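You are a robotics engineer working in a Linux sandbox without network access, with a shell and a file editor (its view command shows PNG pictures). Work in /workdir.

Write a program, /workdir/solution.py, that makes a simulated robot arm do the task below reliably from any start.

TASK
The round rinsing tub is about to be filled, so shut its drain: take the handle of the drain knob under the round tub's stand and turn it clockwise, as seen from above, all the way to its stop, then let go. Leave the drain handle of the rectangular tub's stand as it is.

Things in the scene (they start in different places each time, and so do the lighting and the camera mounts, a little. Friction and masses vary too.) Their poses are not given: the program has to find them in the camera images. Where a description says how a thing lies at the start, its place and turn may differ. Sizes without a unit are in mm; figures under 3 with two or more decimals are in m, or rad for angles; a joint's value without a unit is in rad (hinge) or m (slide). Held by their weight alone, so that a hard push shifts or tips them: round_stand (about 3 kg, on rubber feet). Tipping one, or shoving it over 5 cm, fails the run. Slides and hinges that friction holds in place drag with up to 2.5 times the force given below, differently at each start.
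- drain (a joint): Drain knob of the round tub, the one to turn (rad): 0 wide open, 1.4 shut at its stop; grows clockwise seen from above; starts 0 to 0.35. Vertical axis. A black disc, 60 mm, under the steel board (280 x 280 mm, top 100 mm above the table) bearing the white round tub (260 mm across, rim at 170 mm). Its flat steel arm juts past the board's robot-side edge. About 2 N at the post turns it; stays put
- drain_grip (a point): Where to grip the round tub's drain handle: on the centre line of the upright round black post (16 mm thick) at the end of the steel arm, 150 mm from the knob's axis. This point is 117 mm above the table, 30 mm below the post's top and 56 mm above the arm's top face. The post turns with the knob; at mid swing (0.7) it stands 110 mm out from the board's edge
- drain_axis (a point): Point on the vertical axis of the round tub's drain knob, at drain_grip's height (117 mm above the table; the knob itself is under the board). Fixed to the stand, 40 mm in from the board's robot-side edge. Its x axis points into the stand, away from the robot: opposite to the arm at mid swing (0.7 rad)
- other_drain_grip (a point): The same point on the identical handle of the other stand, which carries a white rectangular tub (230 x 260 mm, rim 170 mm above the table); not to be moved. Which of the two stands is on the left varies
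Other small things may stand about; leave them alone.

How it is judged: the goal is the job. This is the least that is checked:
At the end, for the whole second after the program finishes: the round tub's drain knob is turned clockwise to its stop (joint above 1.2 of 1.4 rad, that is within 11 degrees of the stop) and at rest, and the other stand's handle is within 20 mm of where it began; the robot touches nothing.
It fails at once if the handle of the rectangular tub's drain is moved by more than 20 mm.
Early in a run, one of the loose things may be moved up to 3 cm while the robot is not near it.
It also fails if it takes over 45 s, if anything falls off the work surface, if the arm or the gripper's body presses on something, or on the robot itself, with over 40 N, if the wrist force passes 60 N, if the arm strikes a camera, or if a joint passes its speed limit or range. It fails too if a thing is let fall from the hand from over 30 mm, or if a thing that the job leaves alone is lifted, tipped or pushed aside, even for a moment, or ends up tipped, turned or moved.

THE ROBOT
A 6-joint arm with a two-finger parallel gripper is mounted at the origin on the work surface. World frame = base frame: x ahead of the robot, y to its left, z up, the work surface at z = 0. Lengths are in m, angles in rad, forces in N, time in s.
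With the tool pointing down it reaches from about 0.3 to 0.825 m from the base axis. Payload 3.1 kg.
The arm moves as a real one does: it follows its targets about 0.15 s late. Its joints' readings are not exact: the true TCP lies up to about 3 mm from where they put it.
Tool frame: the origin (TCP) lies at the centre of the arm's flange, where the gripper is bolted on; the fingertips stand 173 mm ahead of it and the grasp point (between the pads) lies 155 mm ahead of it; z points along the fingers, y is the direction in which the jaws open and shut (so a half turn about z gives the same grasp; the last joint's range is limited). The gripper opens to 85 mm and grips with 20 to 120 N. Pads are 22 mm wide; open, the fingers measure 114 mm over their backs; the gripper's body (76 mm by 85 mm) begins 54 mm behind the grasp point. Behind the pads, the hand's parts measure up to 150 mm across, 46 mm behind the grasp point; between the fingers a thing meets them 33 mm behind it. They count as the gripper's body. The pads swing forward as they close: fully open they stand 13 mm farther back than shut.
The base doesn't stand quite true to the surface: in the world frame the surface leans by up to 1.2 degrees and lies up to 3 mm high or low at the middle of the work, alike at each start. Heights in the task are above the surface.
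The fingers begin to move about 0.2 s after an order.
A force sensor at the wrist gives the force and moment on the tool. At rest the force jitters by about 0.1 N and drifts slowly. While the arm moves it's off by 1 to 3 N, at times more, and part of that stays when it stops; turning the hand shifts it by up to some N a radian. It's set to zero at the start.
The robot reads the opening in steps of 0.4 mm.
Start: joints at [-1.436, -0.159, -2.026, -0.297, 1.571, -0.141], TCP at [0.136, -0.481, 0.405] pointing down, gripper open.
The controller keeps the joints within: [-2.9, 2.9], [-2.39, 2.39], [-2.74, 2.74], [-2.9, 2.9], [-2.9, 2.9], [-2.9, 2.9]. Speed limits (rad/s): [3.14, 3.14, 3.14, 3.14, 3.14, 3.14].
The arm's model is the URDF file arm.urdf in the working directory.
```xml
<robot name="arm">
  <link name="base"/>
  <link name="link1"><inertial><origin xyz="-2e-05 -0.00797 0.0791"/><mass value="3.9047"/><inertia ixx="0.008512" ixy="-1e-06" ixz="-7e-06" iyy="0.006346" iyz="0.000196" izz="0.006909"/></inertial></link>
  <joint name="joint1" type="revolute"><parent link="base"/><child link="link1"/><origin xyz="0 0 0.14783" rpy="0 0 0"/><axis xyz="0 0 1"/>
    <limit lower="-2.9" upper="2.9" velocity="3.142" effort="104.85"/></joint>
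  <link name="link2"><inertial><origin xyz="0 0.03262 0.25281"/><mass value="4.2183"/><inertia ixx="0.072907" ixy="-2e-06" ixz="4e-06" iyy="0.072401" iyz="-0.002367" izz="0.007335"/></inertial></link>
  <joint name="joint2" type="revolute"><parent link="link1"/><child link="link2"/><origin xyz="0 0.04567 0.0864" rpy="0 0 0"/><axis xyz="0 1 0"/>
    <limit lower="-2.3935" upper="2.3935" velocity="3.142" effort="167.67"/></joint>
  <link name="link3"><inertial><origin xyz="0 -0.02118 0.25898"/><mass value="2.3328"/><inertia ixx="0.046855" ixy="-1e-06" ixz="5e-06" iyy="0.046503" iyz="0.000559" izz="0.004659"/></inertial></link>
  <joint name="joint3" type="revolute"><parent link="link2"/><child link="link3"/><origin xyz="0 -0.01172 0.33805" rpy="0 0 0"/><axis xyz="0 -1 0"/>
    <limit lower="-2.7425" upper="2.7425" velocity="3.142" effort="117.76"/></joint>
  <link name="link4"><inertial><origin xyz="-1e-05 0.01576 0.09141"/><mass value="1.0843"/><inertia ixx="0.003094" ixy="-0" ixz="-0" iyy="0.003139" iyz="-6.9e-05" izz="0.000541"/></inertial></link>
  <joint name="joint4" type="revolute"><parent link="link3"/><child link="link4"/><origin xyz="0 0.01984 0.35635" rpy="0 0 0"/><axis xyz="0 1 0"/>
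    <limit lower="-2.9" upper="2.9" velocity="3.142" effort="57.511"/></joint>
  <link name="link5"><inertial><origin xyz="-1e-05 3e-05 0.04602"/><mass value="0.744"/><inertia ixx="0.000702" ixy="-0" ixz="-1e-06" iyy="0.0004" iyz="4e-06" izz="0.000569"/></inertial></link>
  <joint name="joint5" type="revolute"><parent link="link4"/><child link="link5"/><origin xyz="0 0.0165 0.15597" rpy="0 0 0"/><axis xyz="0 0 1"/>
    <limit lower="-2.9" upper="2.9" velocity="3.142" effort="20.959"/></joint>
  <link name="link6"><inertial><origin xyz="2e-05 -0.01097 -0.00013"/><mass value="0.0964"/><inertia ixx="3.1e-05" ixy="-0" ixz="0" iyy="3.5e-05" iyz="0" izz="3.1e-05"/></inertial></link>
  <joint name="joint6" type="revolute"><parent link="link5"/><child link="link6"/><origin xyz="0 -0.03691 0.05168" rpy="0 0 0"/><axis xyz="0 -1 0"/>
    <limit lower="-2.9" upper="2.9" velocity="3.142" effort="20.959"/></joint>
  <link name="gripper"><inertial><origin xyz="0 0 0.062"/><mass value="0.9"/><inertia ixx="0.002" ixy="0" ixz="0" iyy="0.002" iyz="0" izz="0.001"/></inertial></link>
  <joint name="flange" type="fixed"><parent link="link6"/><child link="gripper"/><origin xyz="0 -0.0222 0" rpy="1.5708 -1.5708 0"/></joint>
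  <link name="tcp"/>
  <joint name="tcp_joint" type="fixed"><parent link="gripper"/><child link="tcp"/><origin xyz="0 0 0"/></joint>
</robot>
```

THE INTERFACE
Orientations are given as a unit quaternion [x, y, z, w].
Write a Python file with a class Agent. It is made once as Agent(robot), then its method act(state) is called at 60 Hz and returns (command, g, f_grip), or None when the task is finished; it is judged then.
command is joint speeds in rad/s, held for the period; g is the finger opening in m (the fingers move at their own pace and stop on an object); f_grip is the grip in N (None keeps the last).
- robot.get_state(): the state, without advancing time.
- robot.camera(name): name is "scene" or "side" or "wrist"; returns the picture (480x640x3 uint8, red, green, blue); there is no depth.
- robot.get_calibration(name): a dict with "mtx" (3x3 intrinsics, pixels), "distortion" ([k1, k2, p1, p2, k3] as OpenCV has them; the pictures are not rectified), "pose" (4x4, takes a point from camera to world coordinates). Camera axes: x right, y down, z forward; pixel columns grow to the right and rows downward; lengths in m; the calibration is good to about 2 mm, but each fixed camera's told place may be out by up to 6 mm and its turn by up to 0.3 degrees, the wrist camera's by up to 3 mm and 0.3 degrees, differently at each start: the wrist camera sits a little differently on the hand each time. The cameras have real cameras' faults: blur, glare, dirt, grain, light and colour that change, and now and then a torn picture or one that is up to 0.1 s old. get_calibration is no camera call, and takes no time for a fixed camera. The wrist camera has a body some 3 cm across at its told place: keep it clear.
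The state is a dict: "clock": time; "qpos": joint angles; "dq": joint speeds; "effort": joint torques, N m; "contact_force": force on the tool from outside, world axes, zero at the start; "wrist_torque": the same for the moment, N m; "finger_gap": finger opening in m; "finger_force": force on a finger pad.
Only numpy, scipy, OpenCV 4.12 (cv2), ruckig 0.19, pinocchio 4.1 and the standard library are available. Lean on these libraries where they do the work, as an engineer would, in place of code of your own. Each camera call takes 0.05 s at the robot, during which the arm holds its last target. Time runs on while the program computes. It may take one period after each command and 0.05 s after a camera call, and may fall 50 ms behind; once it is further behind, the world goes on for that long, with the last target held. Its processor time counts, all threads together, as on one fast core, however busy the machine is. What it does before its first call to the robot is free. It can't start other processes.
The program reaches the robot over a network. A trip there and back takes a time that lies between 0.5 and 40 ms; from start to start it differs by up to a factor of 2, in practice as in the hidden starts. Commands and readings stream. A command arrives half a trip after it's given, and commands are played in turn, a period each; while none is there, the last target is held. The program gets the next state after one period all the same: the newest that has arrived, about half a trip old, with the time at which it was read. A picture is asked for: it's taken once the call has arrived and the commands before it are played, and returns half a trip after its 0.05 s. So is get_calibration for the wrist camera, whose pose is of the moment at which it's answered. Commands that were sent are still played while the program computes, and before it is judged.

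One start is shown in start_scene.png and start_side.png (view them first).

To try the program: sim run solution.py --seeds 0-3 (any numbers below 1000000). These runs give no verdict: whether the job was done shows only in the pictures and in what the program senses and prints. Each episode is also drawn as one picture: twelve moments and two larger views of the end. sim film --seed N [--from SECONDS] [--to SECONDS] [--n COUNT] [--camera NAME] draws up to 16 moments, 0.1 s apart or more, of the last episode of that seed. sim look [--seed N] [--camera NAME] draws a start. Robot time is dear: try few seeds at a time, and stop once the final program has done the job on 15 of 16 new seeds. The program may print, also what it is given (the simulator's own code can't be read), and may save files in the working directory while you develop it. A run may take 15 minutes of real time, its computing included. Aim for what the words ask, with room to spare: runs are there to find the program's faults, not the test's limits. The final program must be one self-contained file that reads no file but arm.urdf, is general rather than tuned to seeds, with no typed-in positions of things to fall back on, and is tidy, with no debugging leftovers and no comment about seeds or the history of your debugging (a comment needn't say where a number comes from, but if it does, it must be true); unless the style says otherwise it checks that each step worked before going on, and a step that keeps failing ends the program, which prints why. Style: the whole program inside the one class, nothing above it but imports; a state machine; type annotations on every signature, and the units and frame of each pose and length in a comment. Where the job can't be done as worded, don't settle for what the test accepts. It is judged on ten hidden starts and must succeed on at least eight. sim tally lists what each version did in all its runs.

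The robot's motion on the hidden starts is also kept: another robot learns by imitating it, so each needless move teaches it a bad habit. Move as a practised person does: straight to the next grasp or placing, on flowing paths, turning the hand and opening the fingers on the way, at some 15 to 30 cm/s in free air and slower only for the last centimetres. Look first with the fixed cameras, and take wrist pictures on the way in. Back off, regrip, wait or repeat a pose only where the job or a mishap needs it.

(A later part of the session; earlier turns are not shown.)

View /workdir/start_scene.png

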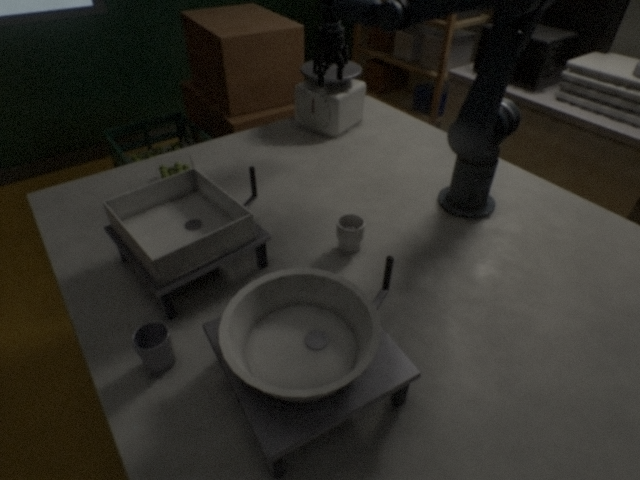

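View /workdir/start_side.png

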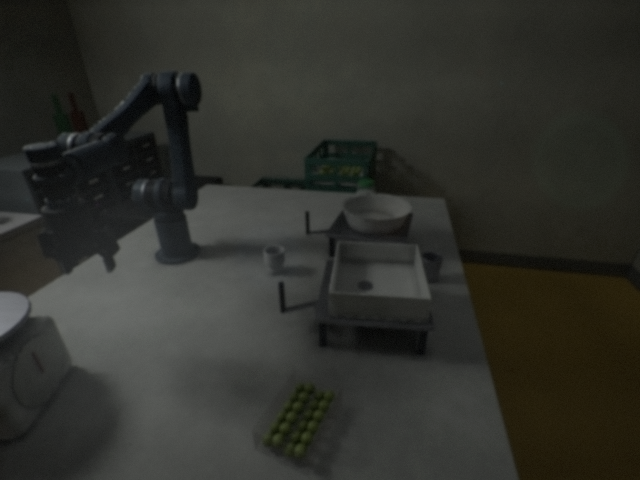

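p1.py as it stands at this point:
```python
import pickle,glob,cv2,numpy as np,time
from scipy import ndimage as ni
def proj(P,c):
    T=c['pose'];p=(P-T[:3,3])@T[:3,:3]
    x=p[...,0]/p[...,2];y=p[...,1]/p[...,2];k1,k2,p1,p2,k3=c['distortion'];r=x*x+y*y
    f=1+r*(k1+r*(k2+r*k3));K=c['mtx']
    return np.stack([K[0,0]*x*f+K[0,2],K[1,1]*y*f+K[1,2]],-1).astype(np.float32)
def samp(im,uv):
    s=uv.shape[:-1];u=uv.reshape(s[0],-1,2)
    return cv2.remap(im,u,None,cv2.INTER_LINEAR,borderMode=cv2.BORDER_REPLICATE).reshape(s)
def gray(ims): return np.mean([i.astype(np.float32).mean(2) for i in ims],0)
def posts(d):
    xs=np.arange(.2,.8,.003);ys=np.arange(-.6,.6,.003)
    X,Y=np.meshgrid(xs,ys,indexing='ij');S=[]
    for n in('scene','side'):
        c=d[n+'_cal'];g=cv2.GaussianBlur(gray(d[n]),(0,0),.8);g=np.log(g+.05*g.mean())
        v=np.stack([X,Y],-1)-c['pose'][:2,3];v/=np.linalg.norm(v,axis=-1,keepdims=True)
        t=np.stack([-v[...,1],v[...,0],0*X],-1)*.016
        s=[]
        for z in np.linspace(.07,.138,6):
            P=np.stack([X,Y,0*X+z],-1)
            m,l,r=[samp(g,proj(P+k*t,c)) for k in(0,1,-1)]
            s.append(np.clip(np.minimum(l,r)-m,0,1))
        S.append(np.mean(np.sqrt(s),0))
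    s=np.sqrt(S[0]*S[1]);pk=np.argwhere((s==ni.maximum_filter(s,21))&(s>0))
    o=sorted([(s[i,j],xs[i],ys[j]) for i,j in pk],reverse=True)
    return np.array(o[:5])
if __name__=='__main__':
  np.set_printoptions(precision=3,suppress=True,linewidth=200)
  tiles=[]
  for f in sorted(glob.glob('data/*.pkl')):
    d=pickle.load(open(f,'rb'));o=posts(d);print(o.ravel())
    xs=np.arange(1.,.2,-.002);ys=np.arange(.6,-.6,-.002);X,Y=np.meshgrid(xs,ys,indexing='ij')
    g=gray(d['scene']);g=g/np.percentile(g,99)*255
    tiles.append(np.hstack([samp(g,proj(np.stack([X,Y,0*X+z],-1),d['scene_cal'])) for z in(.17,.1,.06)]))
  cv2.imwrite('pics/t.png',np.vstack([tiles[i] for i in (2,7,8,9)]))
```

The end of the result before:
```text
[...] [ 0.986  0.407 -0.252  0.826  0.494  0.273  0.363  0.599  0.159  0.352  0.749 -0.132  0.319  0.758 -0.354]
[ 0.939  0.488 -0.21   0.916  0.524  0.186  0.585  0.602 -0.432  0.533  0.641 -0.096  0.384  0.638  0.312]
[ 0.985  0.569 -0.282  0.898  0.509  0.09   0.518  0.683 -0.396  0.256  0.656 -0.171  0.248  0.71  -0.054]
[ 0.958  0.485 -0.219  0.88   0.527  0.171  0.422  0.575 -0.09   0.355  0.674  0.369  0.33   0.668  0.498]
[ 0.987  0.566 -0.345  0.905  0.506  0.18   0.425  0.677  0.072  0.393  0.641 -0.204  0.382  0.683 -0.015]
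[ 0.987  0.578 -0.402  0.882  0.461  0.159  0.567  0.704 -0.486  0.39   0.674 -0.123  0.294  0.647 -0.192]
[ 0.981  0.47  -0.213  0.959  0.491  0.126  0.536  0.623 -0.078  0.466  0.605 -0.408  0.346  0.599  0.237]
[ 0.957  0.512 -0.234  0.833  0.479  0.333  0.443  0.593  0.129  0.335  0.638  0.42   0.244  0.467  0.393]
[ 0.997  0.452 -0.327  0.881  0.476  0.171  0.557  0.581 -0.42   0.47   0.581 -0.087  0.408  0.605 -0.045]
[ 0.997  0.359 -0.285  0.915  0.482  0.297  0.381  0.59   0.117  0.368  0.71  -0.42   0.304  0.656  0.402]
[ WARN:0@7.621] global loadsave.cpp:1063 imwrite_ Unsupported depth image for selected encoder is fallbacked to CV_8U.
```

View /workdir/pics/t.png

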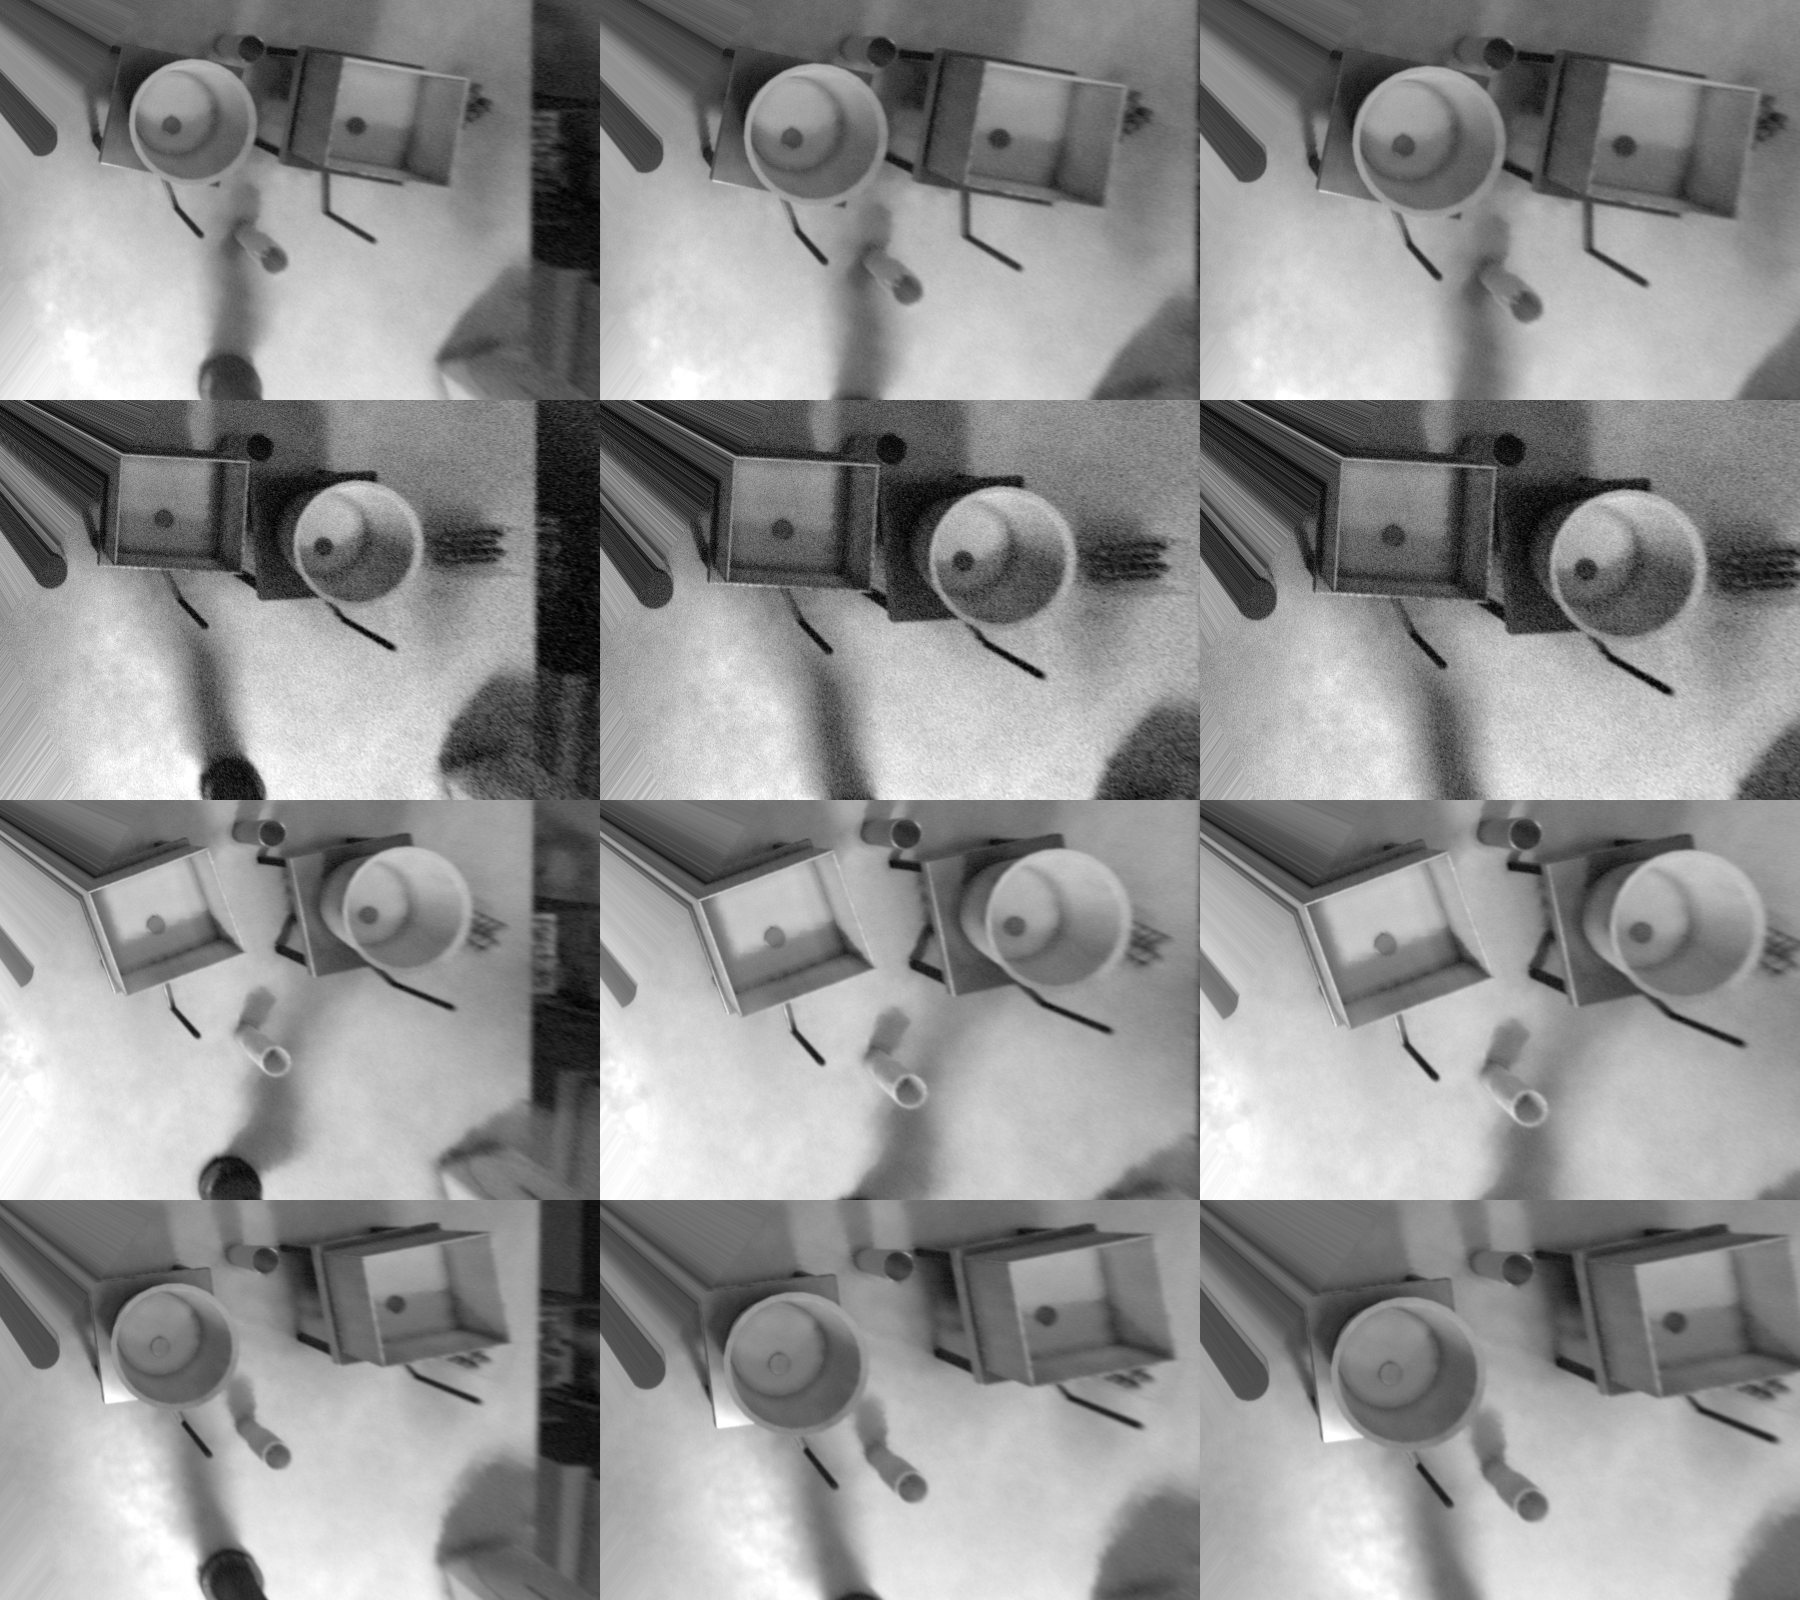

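```bash
cd /workdir; cat > p2.py <<'E'
from p1 import *
from scipy.optimize import minimize
def grads(ims):
    g=cv2.GaussianBlur(gray(ims),(0,0),1.0);g=np.log(g+.1*g.mean())
    return cv2.Sobel(g,-1,1,0)/8,cv2.Sobel(g,-1,0,1)/8
def esc(G,c,P,T):
    a=proj(P,c);b=proj(P+.002*T,c)-a;b/=np.linalg.norm(b,axis=-1,keepdims=True)
    gx,gy=samp(G[0],a),samp(G[1],a)
    n=abs(gx*b[...,1]-gy*b[...,0]);t=abs(gx*b[...,0]+gy*b[...,1])
    ok=(a[...,0]>0)&(a[...,0]<639)&(a[...,1]>0)&(a[...,1]<479)
    return (ok*(n-t)/(np.hypot(gx,gy)+.03)).mean(-1)
a=np.linspace(0,2*np.pi,60,endpoint=False)
def circ(r,z,cx=.1): return np.c_[cx+r*np.cos(a),r*np.sin(a),0*a+z],np.c_[-np.sin(a),np.cos(a),0*a]
def rect(hx,hy,z,cx=.1):
    u=np.linspace(-.93,.93,15);P=[];T=[]
    for s in(1,-1):
        P+=[np.c_[cx+hx*u,0*u+s*hy,0*u+z],np.c_[0*u+cx+s*hx,hy*u,0*u+z]];T+=[np.tile([1,0,0],(15,1)),np.tile([0,1,0],(15,1))]
    return np.vstack(P),np.vstack(T)
def place(M,x,y,w,z=0):
    x,y,w=[np.atleast_1d(v).ravel()[:,None] for v in(x,y,w)];c,s=np.cos(w),np.sin(w);P,T=M
    return np.stack([x+c*P[:,0]-s*P[:,1],y+s*P[:,0]+c*P[:,1],0*x+P[:,2]+z],-1),np.stack([c*T[:,0]-s*T[:,1],s*T[:,0]+c*T[:,1],0*x+T[:,2]],-1)
if __name__=='__main__':
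  np.set_printoptions(precision=3,suppress=True,linewidth=200);tiles=[]
  for f in sorted(glob.glob('data/*.pkl')):
    d=pickle.load(open(f,'rb'));o=posts(d);G={n:grads(d[n]) for n in('scene','side')}
    o=[o[0],[p for p in o if np.linalg.norm(p[1:]-o[0,1:])>.1][0]];R=[]
    for _,px,py in o:
        W,TH=np.meshgrid(np.arange(-.8,.8,.02),np.arange(-.1,1.5,.03));W=W.ravel();TH=TH.ravel()
        X=px+.15*np.cos(W+.7-TH);Y=py+.15*np.sin(W+.7-TH)
        sc=lambda M:sum(esc(G[n],d[n+'_cal'],*place(M,X,Y,W)) for n in G)
        b=sc(rect(.14,.14,.1));r=sc(circ(.13,.17));q=sc(rect(.115,.13,.17))
        i=np.argmax(b+r);j=np.argmax(b+q)
        print('round',np.r_[b[i],r[i],W[i],TH[i]],'rect',np.r_[b[j],q[j],W[j],TH[j]])
        R.append((b[i]+r[i]-b[j]-q[j],X[i],Y[i],W[i],px,py))
    _,x,y,w,px,py=max(R);row=[]
    for n in G:
        c=d[n+'_cal'];g=gray(d[n]);m=proj(np.array([x+.04,y,.1]),c);k=230*np.linalg.norm(c['pose'][:3,3]-[x,y,.1])/c['mtx'][0,0]*1.9
        A=np.array([[k*2,0,240-m[0]*k*2],[0,k*2,200-m[1]*k*2]])
        im=cv2.warpAffine(g,A,(480,400),flags=cv2.INTER_CUBIC);im=cv2.cvtColor(np.clip(im/np.percentile(im,99)*250,0,255).astype(np.uint8),cv2.COLOR_GRAY2BGR)
        for M in(rect(.14,.14,.1),circ(.13,.17)):
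            for u in proj(place(M,x,y,w)[0][0],c): cv2.circle(im,tuple((A@[*u,1]).round().astype(int).tolist()),1,(0,0,255),-1)
        row.append(im)
    tiles.append(np.hstack(row));print()
  cv2.imwrite('pics/t.png',np.vstack([np.hstack(tiles[i:i+2]) for i in range(0,10,2)]))
E
python p2.py
```

View /workdir/pics/t.png

```text
round [0.569 0.3   0.16  0.02 ] rect [0.605 1.013 0.18  0.2  ]
round [0.575 0.946 0.12  0.08 ] rect [0.575 0.378 0.12  0.08 ]

round [0.597 0.625 0.16  0.26 ] rect [0.601 0.383 0.14  0.26 ]
round [ 0.695  0.296 -0.3    0.47 ] rect [ 0.683  0.574 -0.28   0.5  ]

round [ 0.842  0.281 -0.2    0.47 ] rect [ 0.778  0.746 -0.2    0.44 ]
round [ 0.647  0.906 -0.16   0.23 ] rect [ 0.674  0.371 -0.18   0.17 ]

Traceback (most recent call last):
  File "/workdir/p2.py", line 26, in <module>
    o=[o[0],[p for p in o if np.linalg.norm(p[1:]-o[0,1:])>.1][0]];R=[]
            ~~~~~~~~~~~~~~~~~~~~~~~~~~~~~~~~~~~~~~~~~~~~~~~~~~^^^
IndexError: list index out of range
```

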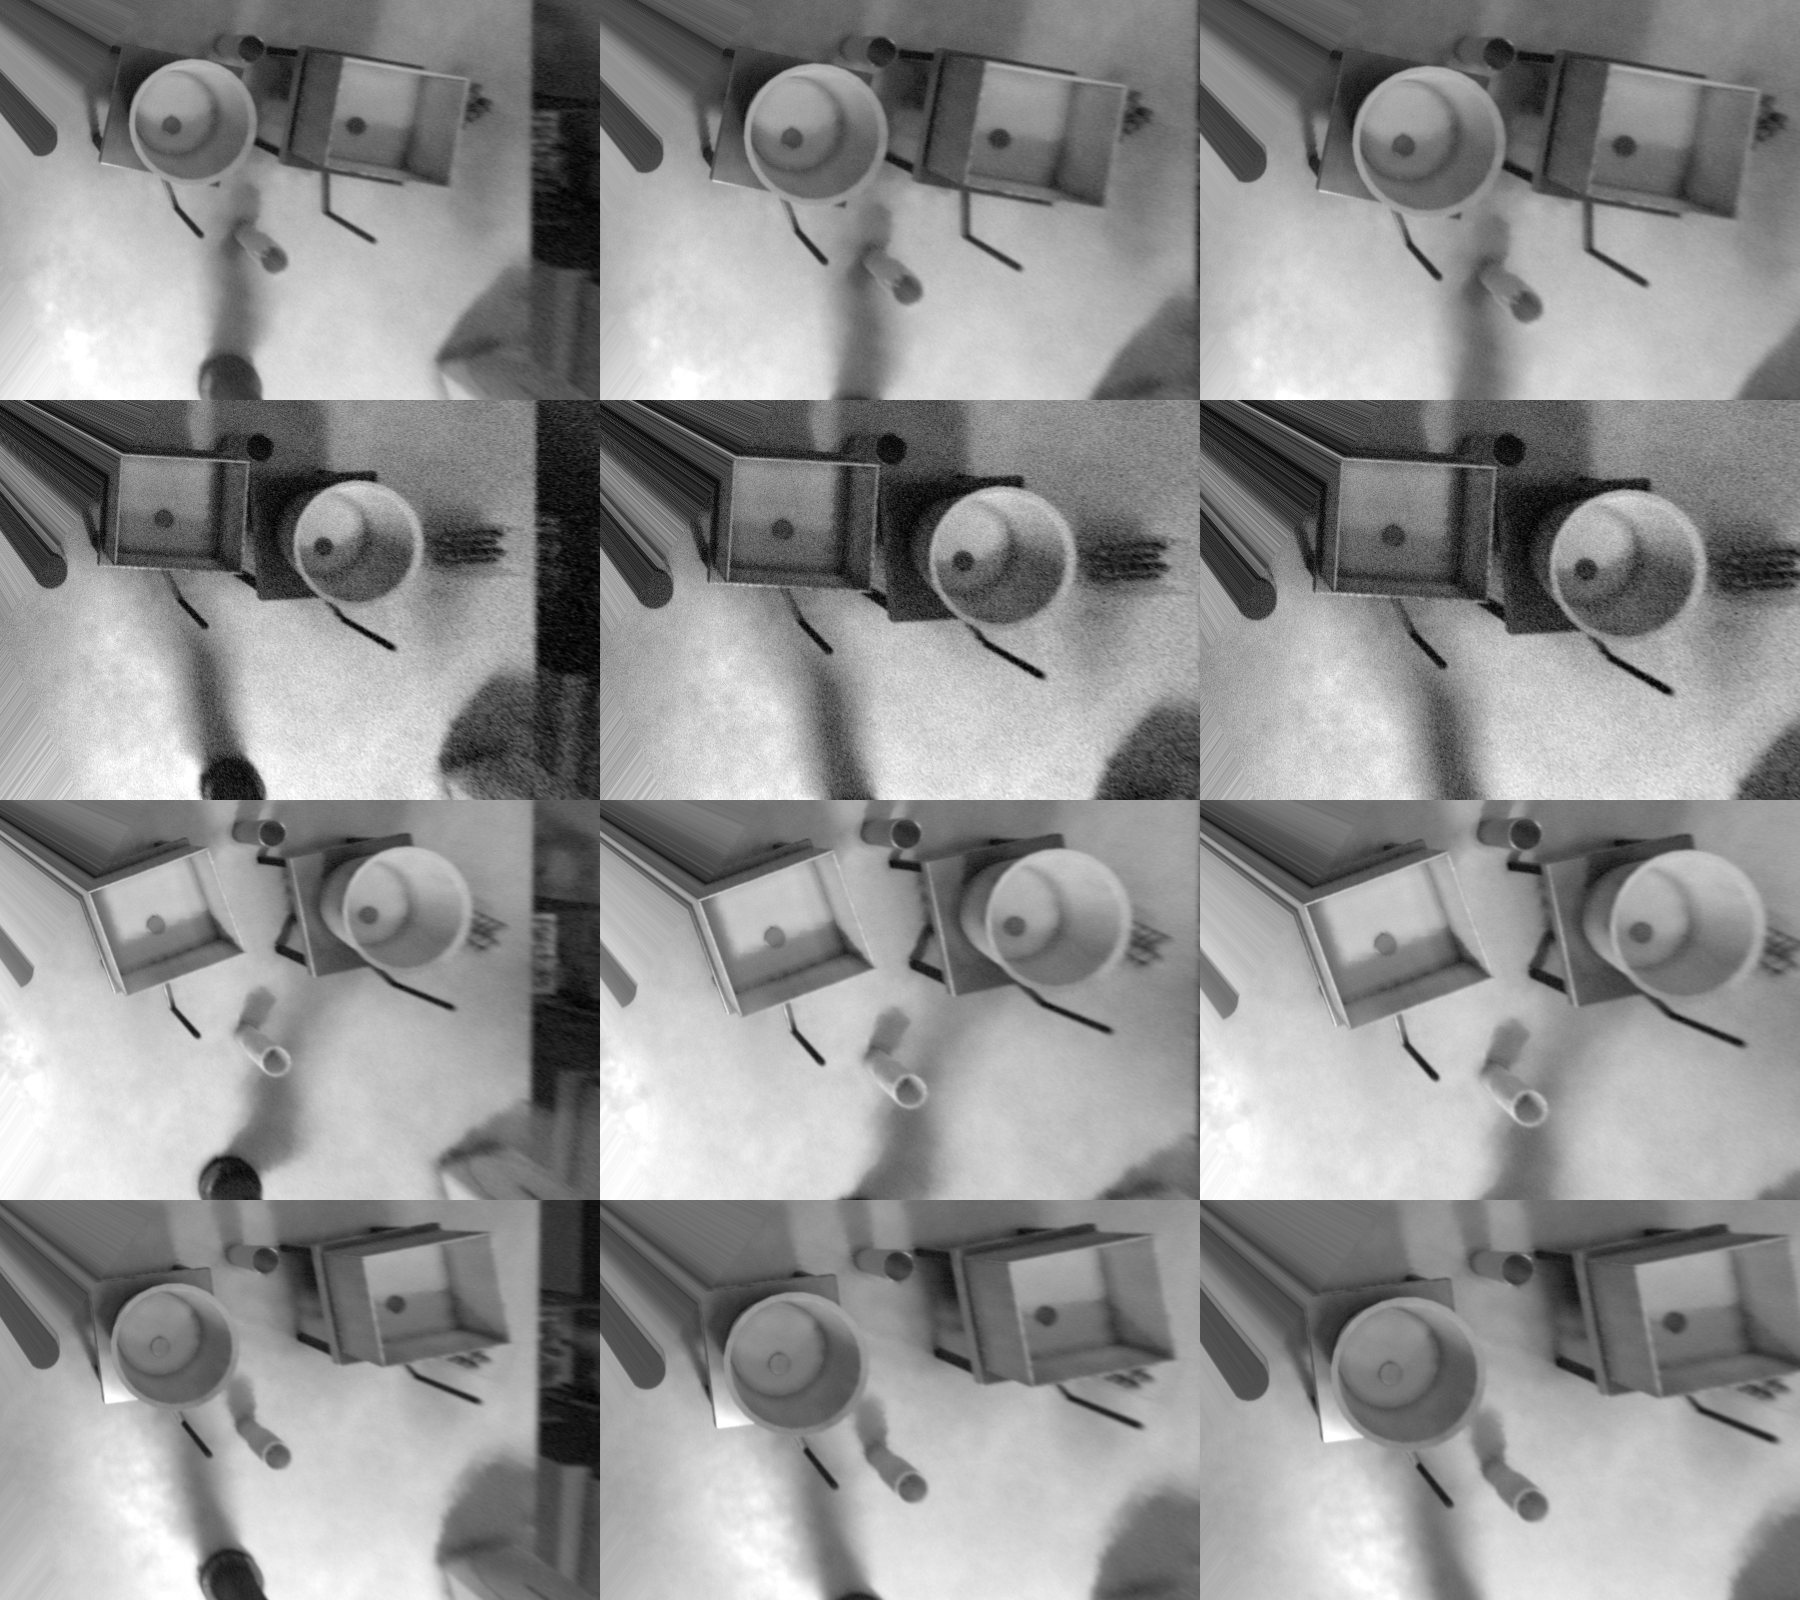

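```bash
cd /workdir; sed -i 's/np.clip(np.minimum(l,r)-m,0,1)/1-np.exp(-np.maximum(np.minimum(l,r)-m,0))/' p1.py; python p2.py
```

View /workdir/pics/t.png

```text
round [0.569 0.3   0.16  0.02 ] rect [0.605 1.013 0.18  0.2  ]
round [0.567 0.864 0.14  0.08 ] rect [0.567 0.415 0.14  0.08 ]

round [0.639 0.617 0.14  0.26 ] rect [0.639 0.358 0.14  0.26 ]
round [ 0.677  0.269 -0.28   0.53 ] rect [ 0.677  0.587 -0.28   0.53 ]

round [ 0.646  0.85  -0.16   0.2  ] rect [ 0.713  0.33  -0.2    0.11 ]
round [ 0.874  0.262 -0.18   0.5  ] rect [ 0.874  0.578 -0.18   0.5  ]

round [0.575 1.053 0.12  0.05 ] rect [ 0.521  0.377  0.1   -0.01 ]
round [ 0.63   0.406 -0.26   1.01 ] rect [ 0.629  0.497 -0.28   0.98 ]

round [0.583 0.699 0.18  0.29 ] rect [0.648 0.35  0.14  0.23 ]
round [ 0.596  0.248 -0.24   0.29 ] rect [ 0.582  0.549 -0.2    0.53 ]

round [ 0.795  0.666 -0.02   0.26 ] rect [ 0.795  0.316 -0.02   0.26 ]
round [ 1.141  0.229 -0.16   0.89 ] rect [ 1.141  0.759 -0.16   0.89 ]

round [ 0.87   0.238 -0.04   0.11 ] rect [ 0.895  0.588 -0.02   0.14 ]
round [ 0.62   0.756 -0.06   0.23 ] rect [ 0.602  0.392 -0.08   0.2  ]

round [0.485 0.861 0.08  0.11 ] rect [0.518 0.409 0.06  0.08 ]
round [ 0.551  0.282 -0.08   0.17 ] rect [ 0.481  0.477 -0.02   0.26 ]

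round [0.445 1.001 0.26  0.23 ] rect [0.614 0.276 0.2   0.11 ]
round [0.777 0.328 0.36  0.95 ] rect [0.489 0.627 0.36  0.8  ]

round [0.7   0.391 0.2   0.14 ] rect [0.641 0.634 0.22  0.2  ]
round [0.503 0.494 0.14  0.44 ] rect [0.503 0.214 0.14  0.44 ]

round [ 0.848  0.313 -0.06   0.83 ] rect [ 0.786  0.685 -0.04   0.86 ]
round [ 0.504  0.873 -0.06   0.26 ] rect [ 0.655  0.329 -0.12   0.11 ]

round [ 0.455  0.658 -0.02   0.23 ] rect [ 0.521  0.341 -0.04   0.2  ]
round [ 0.653  0.315 -0.08   0.98 ] rect [ 0.653  0.47  -0.08   0.98 ]

round [0.865 0.198 0.04  0.14 ] rect [0.659 0.811 0.06  0.29 ]
round [ 0.68   0.678 -0.18   0.35 ] rect [ 0.696  0.381 -0.2    0.29 ]

round [0.584 1.101 0.1   0.23 ] rect [0.72 0.37 0.02 0.14]
round [ 0.801  0.416 -0.16   0.8  ] rect [ 0.801  0.676 -0.16   0.8  ]
```

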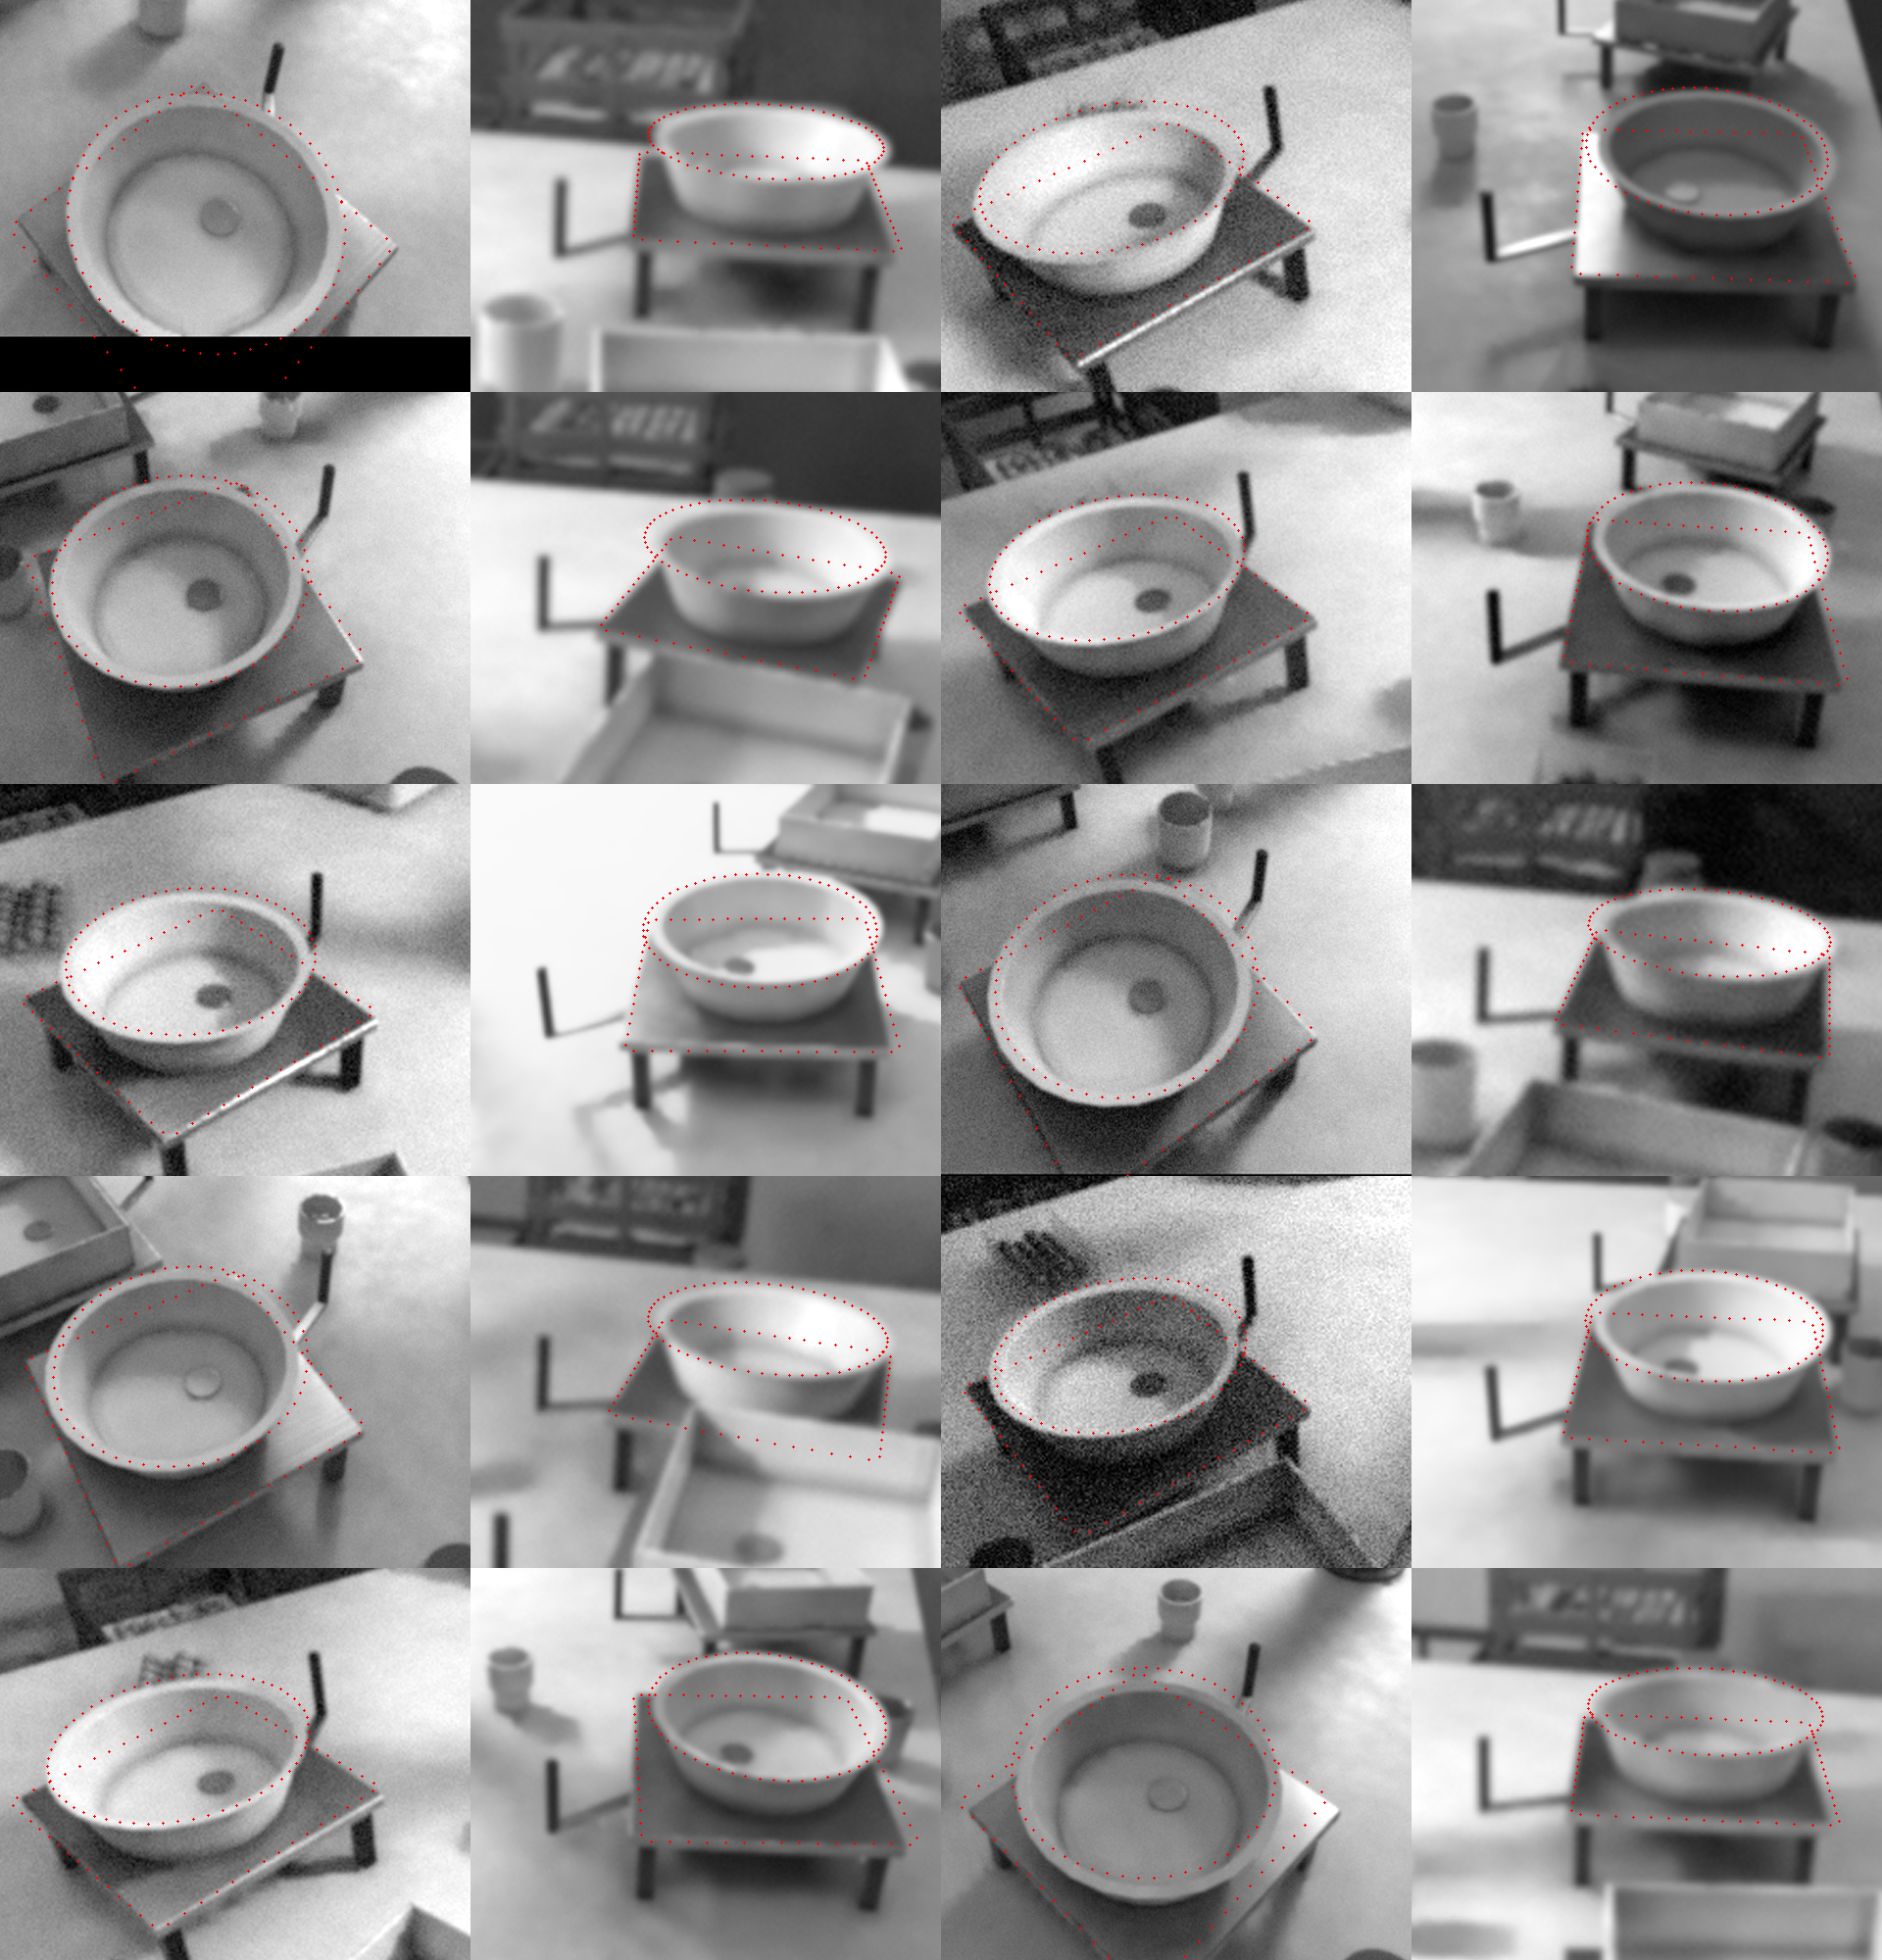

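```bash
cd /workdir; cat > p3.py <<'E'
from p2 import *
from scipy.optimize import differential_evolution as de
np.set_printoptions(precision=4,suppress=True,linewidth=200)
for f in sorted(glob.glob('data/*.pkl')):
    d=pickle.load(open(f,'rb'));o=posts(d);G={n:grads(d[n]) for n in('scene','side')};R=[]
    for _,px,py in o[:2]:
        W,TH=np.meshgrid(np.arange(-.8,.8,.02),np.arange(-.1,.6,.03));W=W.ravel();TH=TH.ravel()
        X=px+.15*np.cos(W+.7-TH);Y=py+.15*np.sin(W+.7-TH)
        sc=lambda M:sum(esc(G[n],d[n+'_cal'],*place(M,X,Y,W)) for n in G)
        b=sc(rect(.14,.14,.1));r=sc(circ(.125,.17,.105));i=np.argmax(b+r);R.append((r[i],X[i],Y[i],W[i],px,py))
    _,x,y,w,px,py=max(R)
    def fb(v):
        return -sum(esc(G[n],d[n+'_cal'],*place(rect(.14,.14,.1),v[0],v[1],v[2],v[3][:,None])) for n in G)
    B=de(fb,[(x-.025,x+.025),(y-.025,y+.025),(w-.15,w+.15),(-.015,.015)],vectorized=True,updating='deferred',polish=False,seed=0,popsize=30,tol=.002)
    def fc(v):
        P,T=circ(1,0,0);s=0
        for r in (v[3],v[3]-v[4]):
            Q=P[None]*r[:,None,None]+v[:3].T[:,None]
            s=s+sum(esc(G[n],d[n+'_cal'],Q,T[None]) for n in G)
        return -s
    cx,cy=x+.1*np.cos(w),y+.1*np.sin(w)
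    C=de(fc,[(cx-.03,cx+.03),(cy-.03,cy+.03),(.15,.185),(.12,.137),(.006,.018)],vectorized=True,updating='deferred',polish=False,seed=0,popsize=30,tol=.002)
    x,y,w,z=B.x;Rm=np.array([[np.cos(w),np.sin(w)],[-np.sin(w),np.cos(w)]])
    print(B.x,round(B.fun,2),'rim',Rm@(C.x[:2]-[x,y]),C.x[2:],round(C.fun,2),'arm',np.hypot(px-x,py-y).round(4),(w+.7-np.arctan2(y-py,x-px)).round(2))
E
python p3.py
```

```text
[0.6096 0.3453 0.1207 0.001 ] -0.67 rim [0.1089 0.0025] [0.1695 0.1286 0.0137] -1.95 arm 0.1456 0.04
[ 0.6722 -0.257   0.1389 -0.01  ] -0.84 rim [0.1166 0.0081] [0.1652 0.1263 0.006 ] -2.41 arm 0.1482 0.3
[ 0.6474  0.237  -0.2032 -0.006 ] -0.84 rim [0.1163 0.    ] [0.1641 0.1241 0.006 ] -2.23 arm 0.1496 0.11
[ 0.6238 -0.2695  0.1066 -0.0056] -0.73 rim [0.1138 0.0084] [0.1662 0.1257 0.006 ] -2.51 arm 0.1452 0.05
[ 0.5306 -0.1696  0.1431 -0.0033] -0.73 rim [0.1182 0.0067] [0.171  0.1257 0.006 ] -2.39 arm 0.1502 0.24
[ 0.6597  0.2478 -0.03   -0.012 ] -0.85 rim [0.1175 0.0071] [0.1645 0.1252 0.006 ] -2.3 arm 0.1479 0.26
[ 0.6437  0.1436 -0.0611 -0.01  ] -0.68 rim [0.1182 0.0106] [0.1674 0.1248 0.006 ] -2.27 arm 0.1449 0.26
[ 0.5995 -0.1267  0.0969 -0.013 ] -0.66 rim [0.1185 0.003 ] [0.168  0.1264 0.006 ] -2.52 arm 0.1471 0.12
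[ 0.6737 -0.2477  0.1972 -0.0061] -0.77 rim [0.1085 0.0085] [0.1668 0.1322 0.006 ] -2.37 arm 0.1471 0.15
[ 0.5942  0.2269  0.1397 -0.0149] -0.73 rim [0.1116 0.0055] [0.1626 0.1285 0.0118] -1.9 arm 0.1495 0.37
[ 0.6282  0.1953 -0.1532  0.0037] -0.81 rim [0.1081 0.0014] [0.169  0.1282 0.0125] -2.14 arm 0.1537 0.08
[ 0.6507 -0.1647 -0.0308 -0.0093] -0.69 rim [0.1172 0.0048] [0.1718 0.1263 0.006 ] -2.4 arm 0.1524 0.2
[ 0.6237  0.1997 -0.1897 -0.0014] -0.74 rim [0.1112 0.0009] [0.1723 0.127  0.0111] -2.17 arm 0.1504 0.32
[ 0.4781 -0.1954  0.0292 -0.0083] -0.85 rim [ 0.1134 -0.003 ] [0.1703 0.1298 0.006 ] -2.4 arm 0.149 0.08
```

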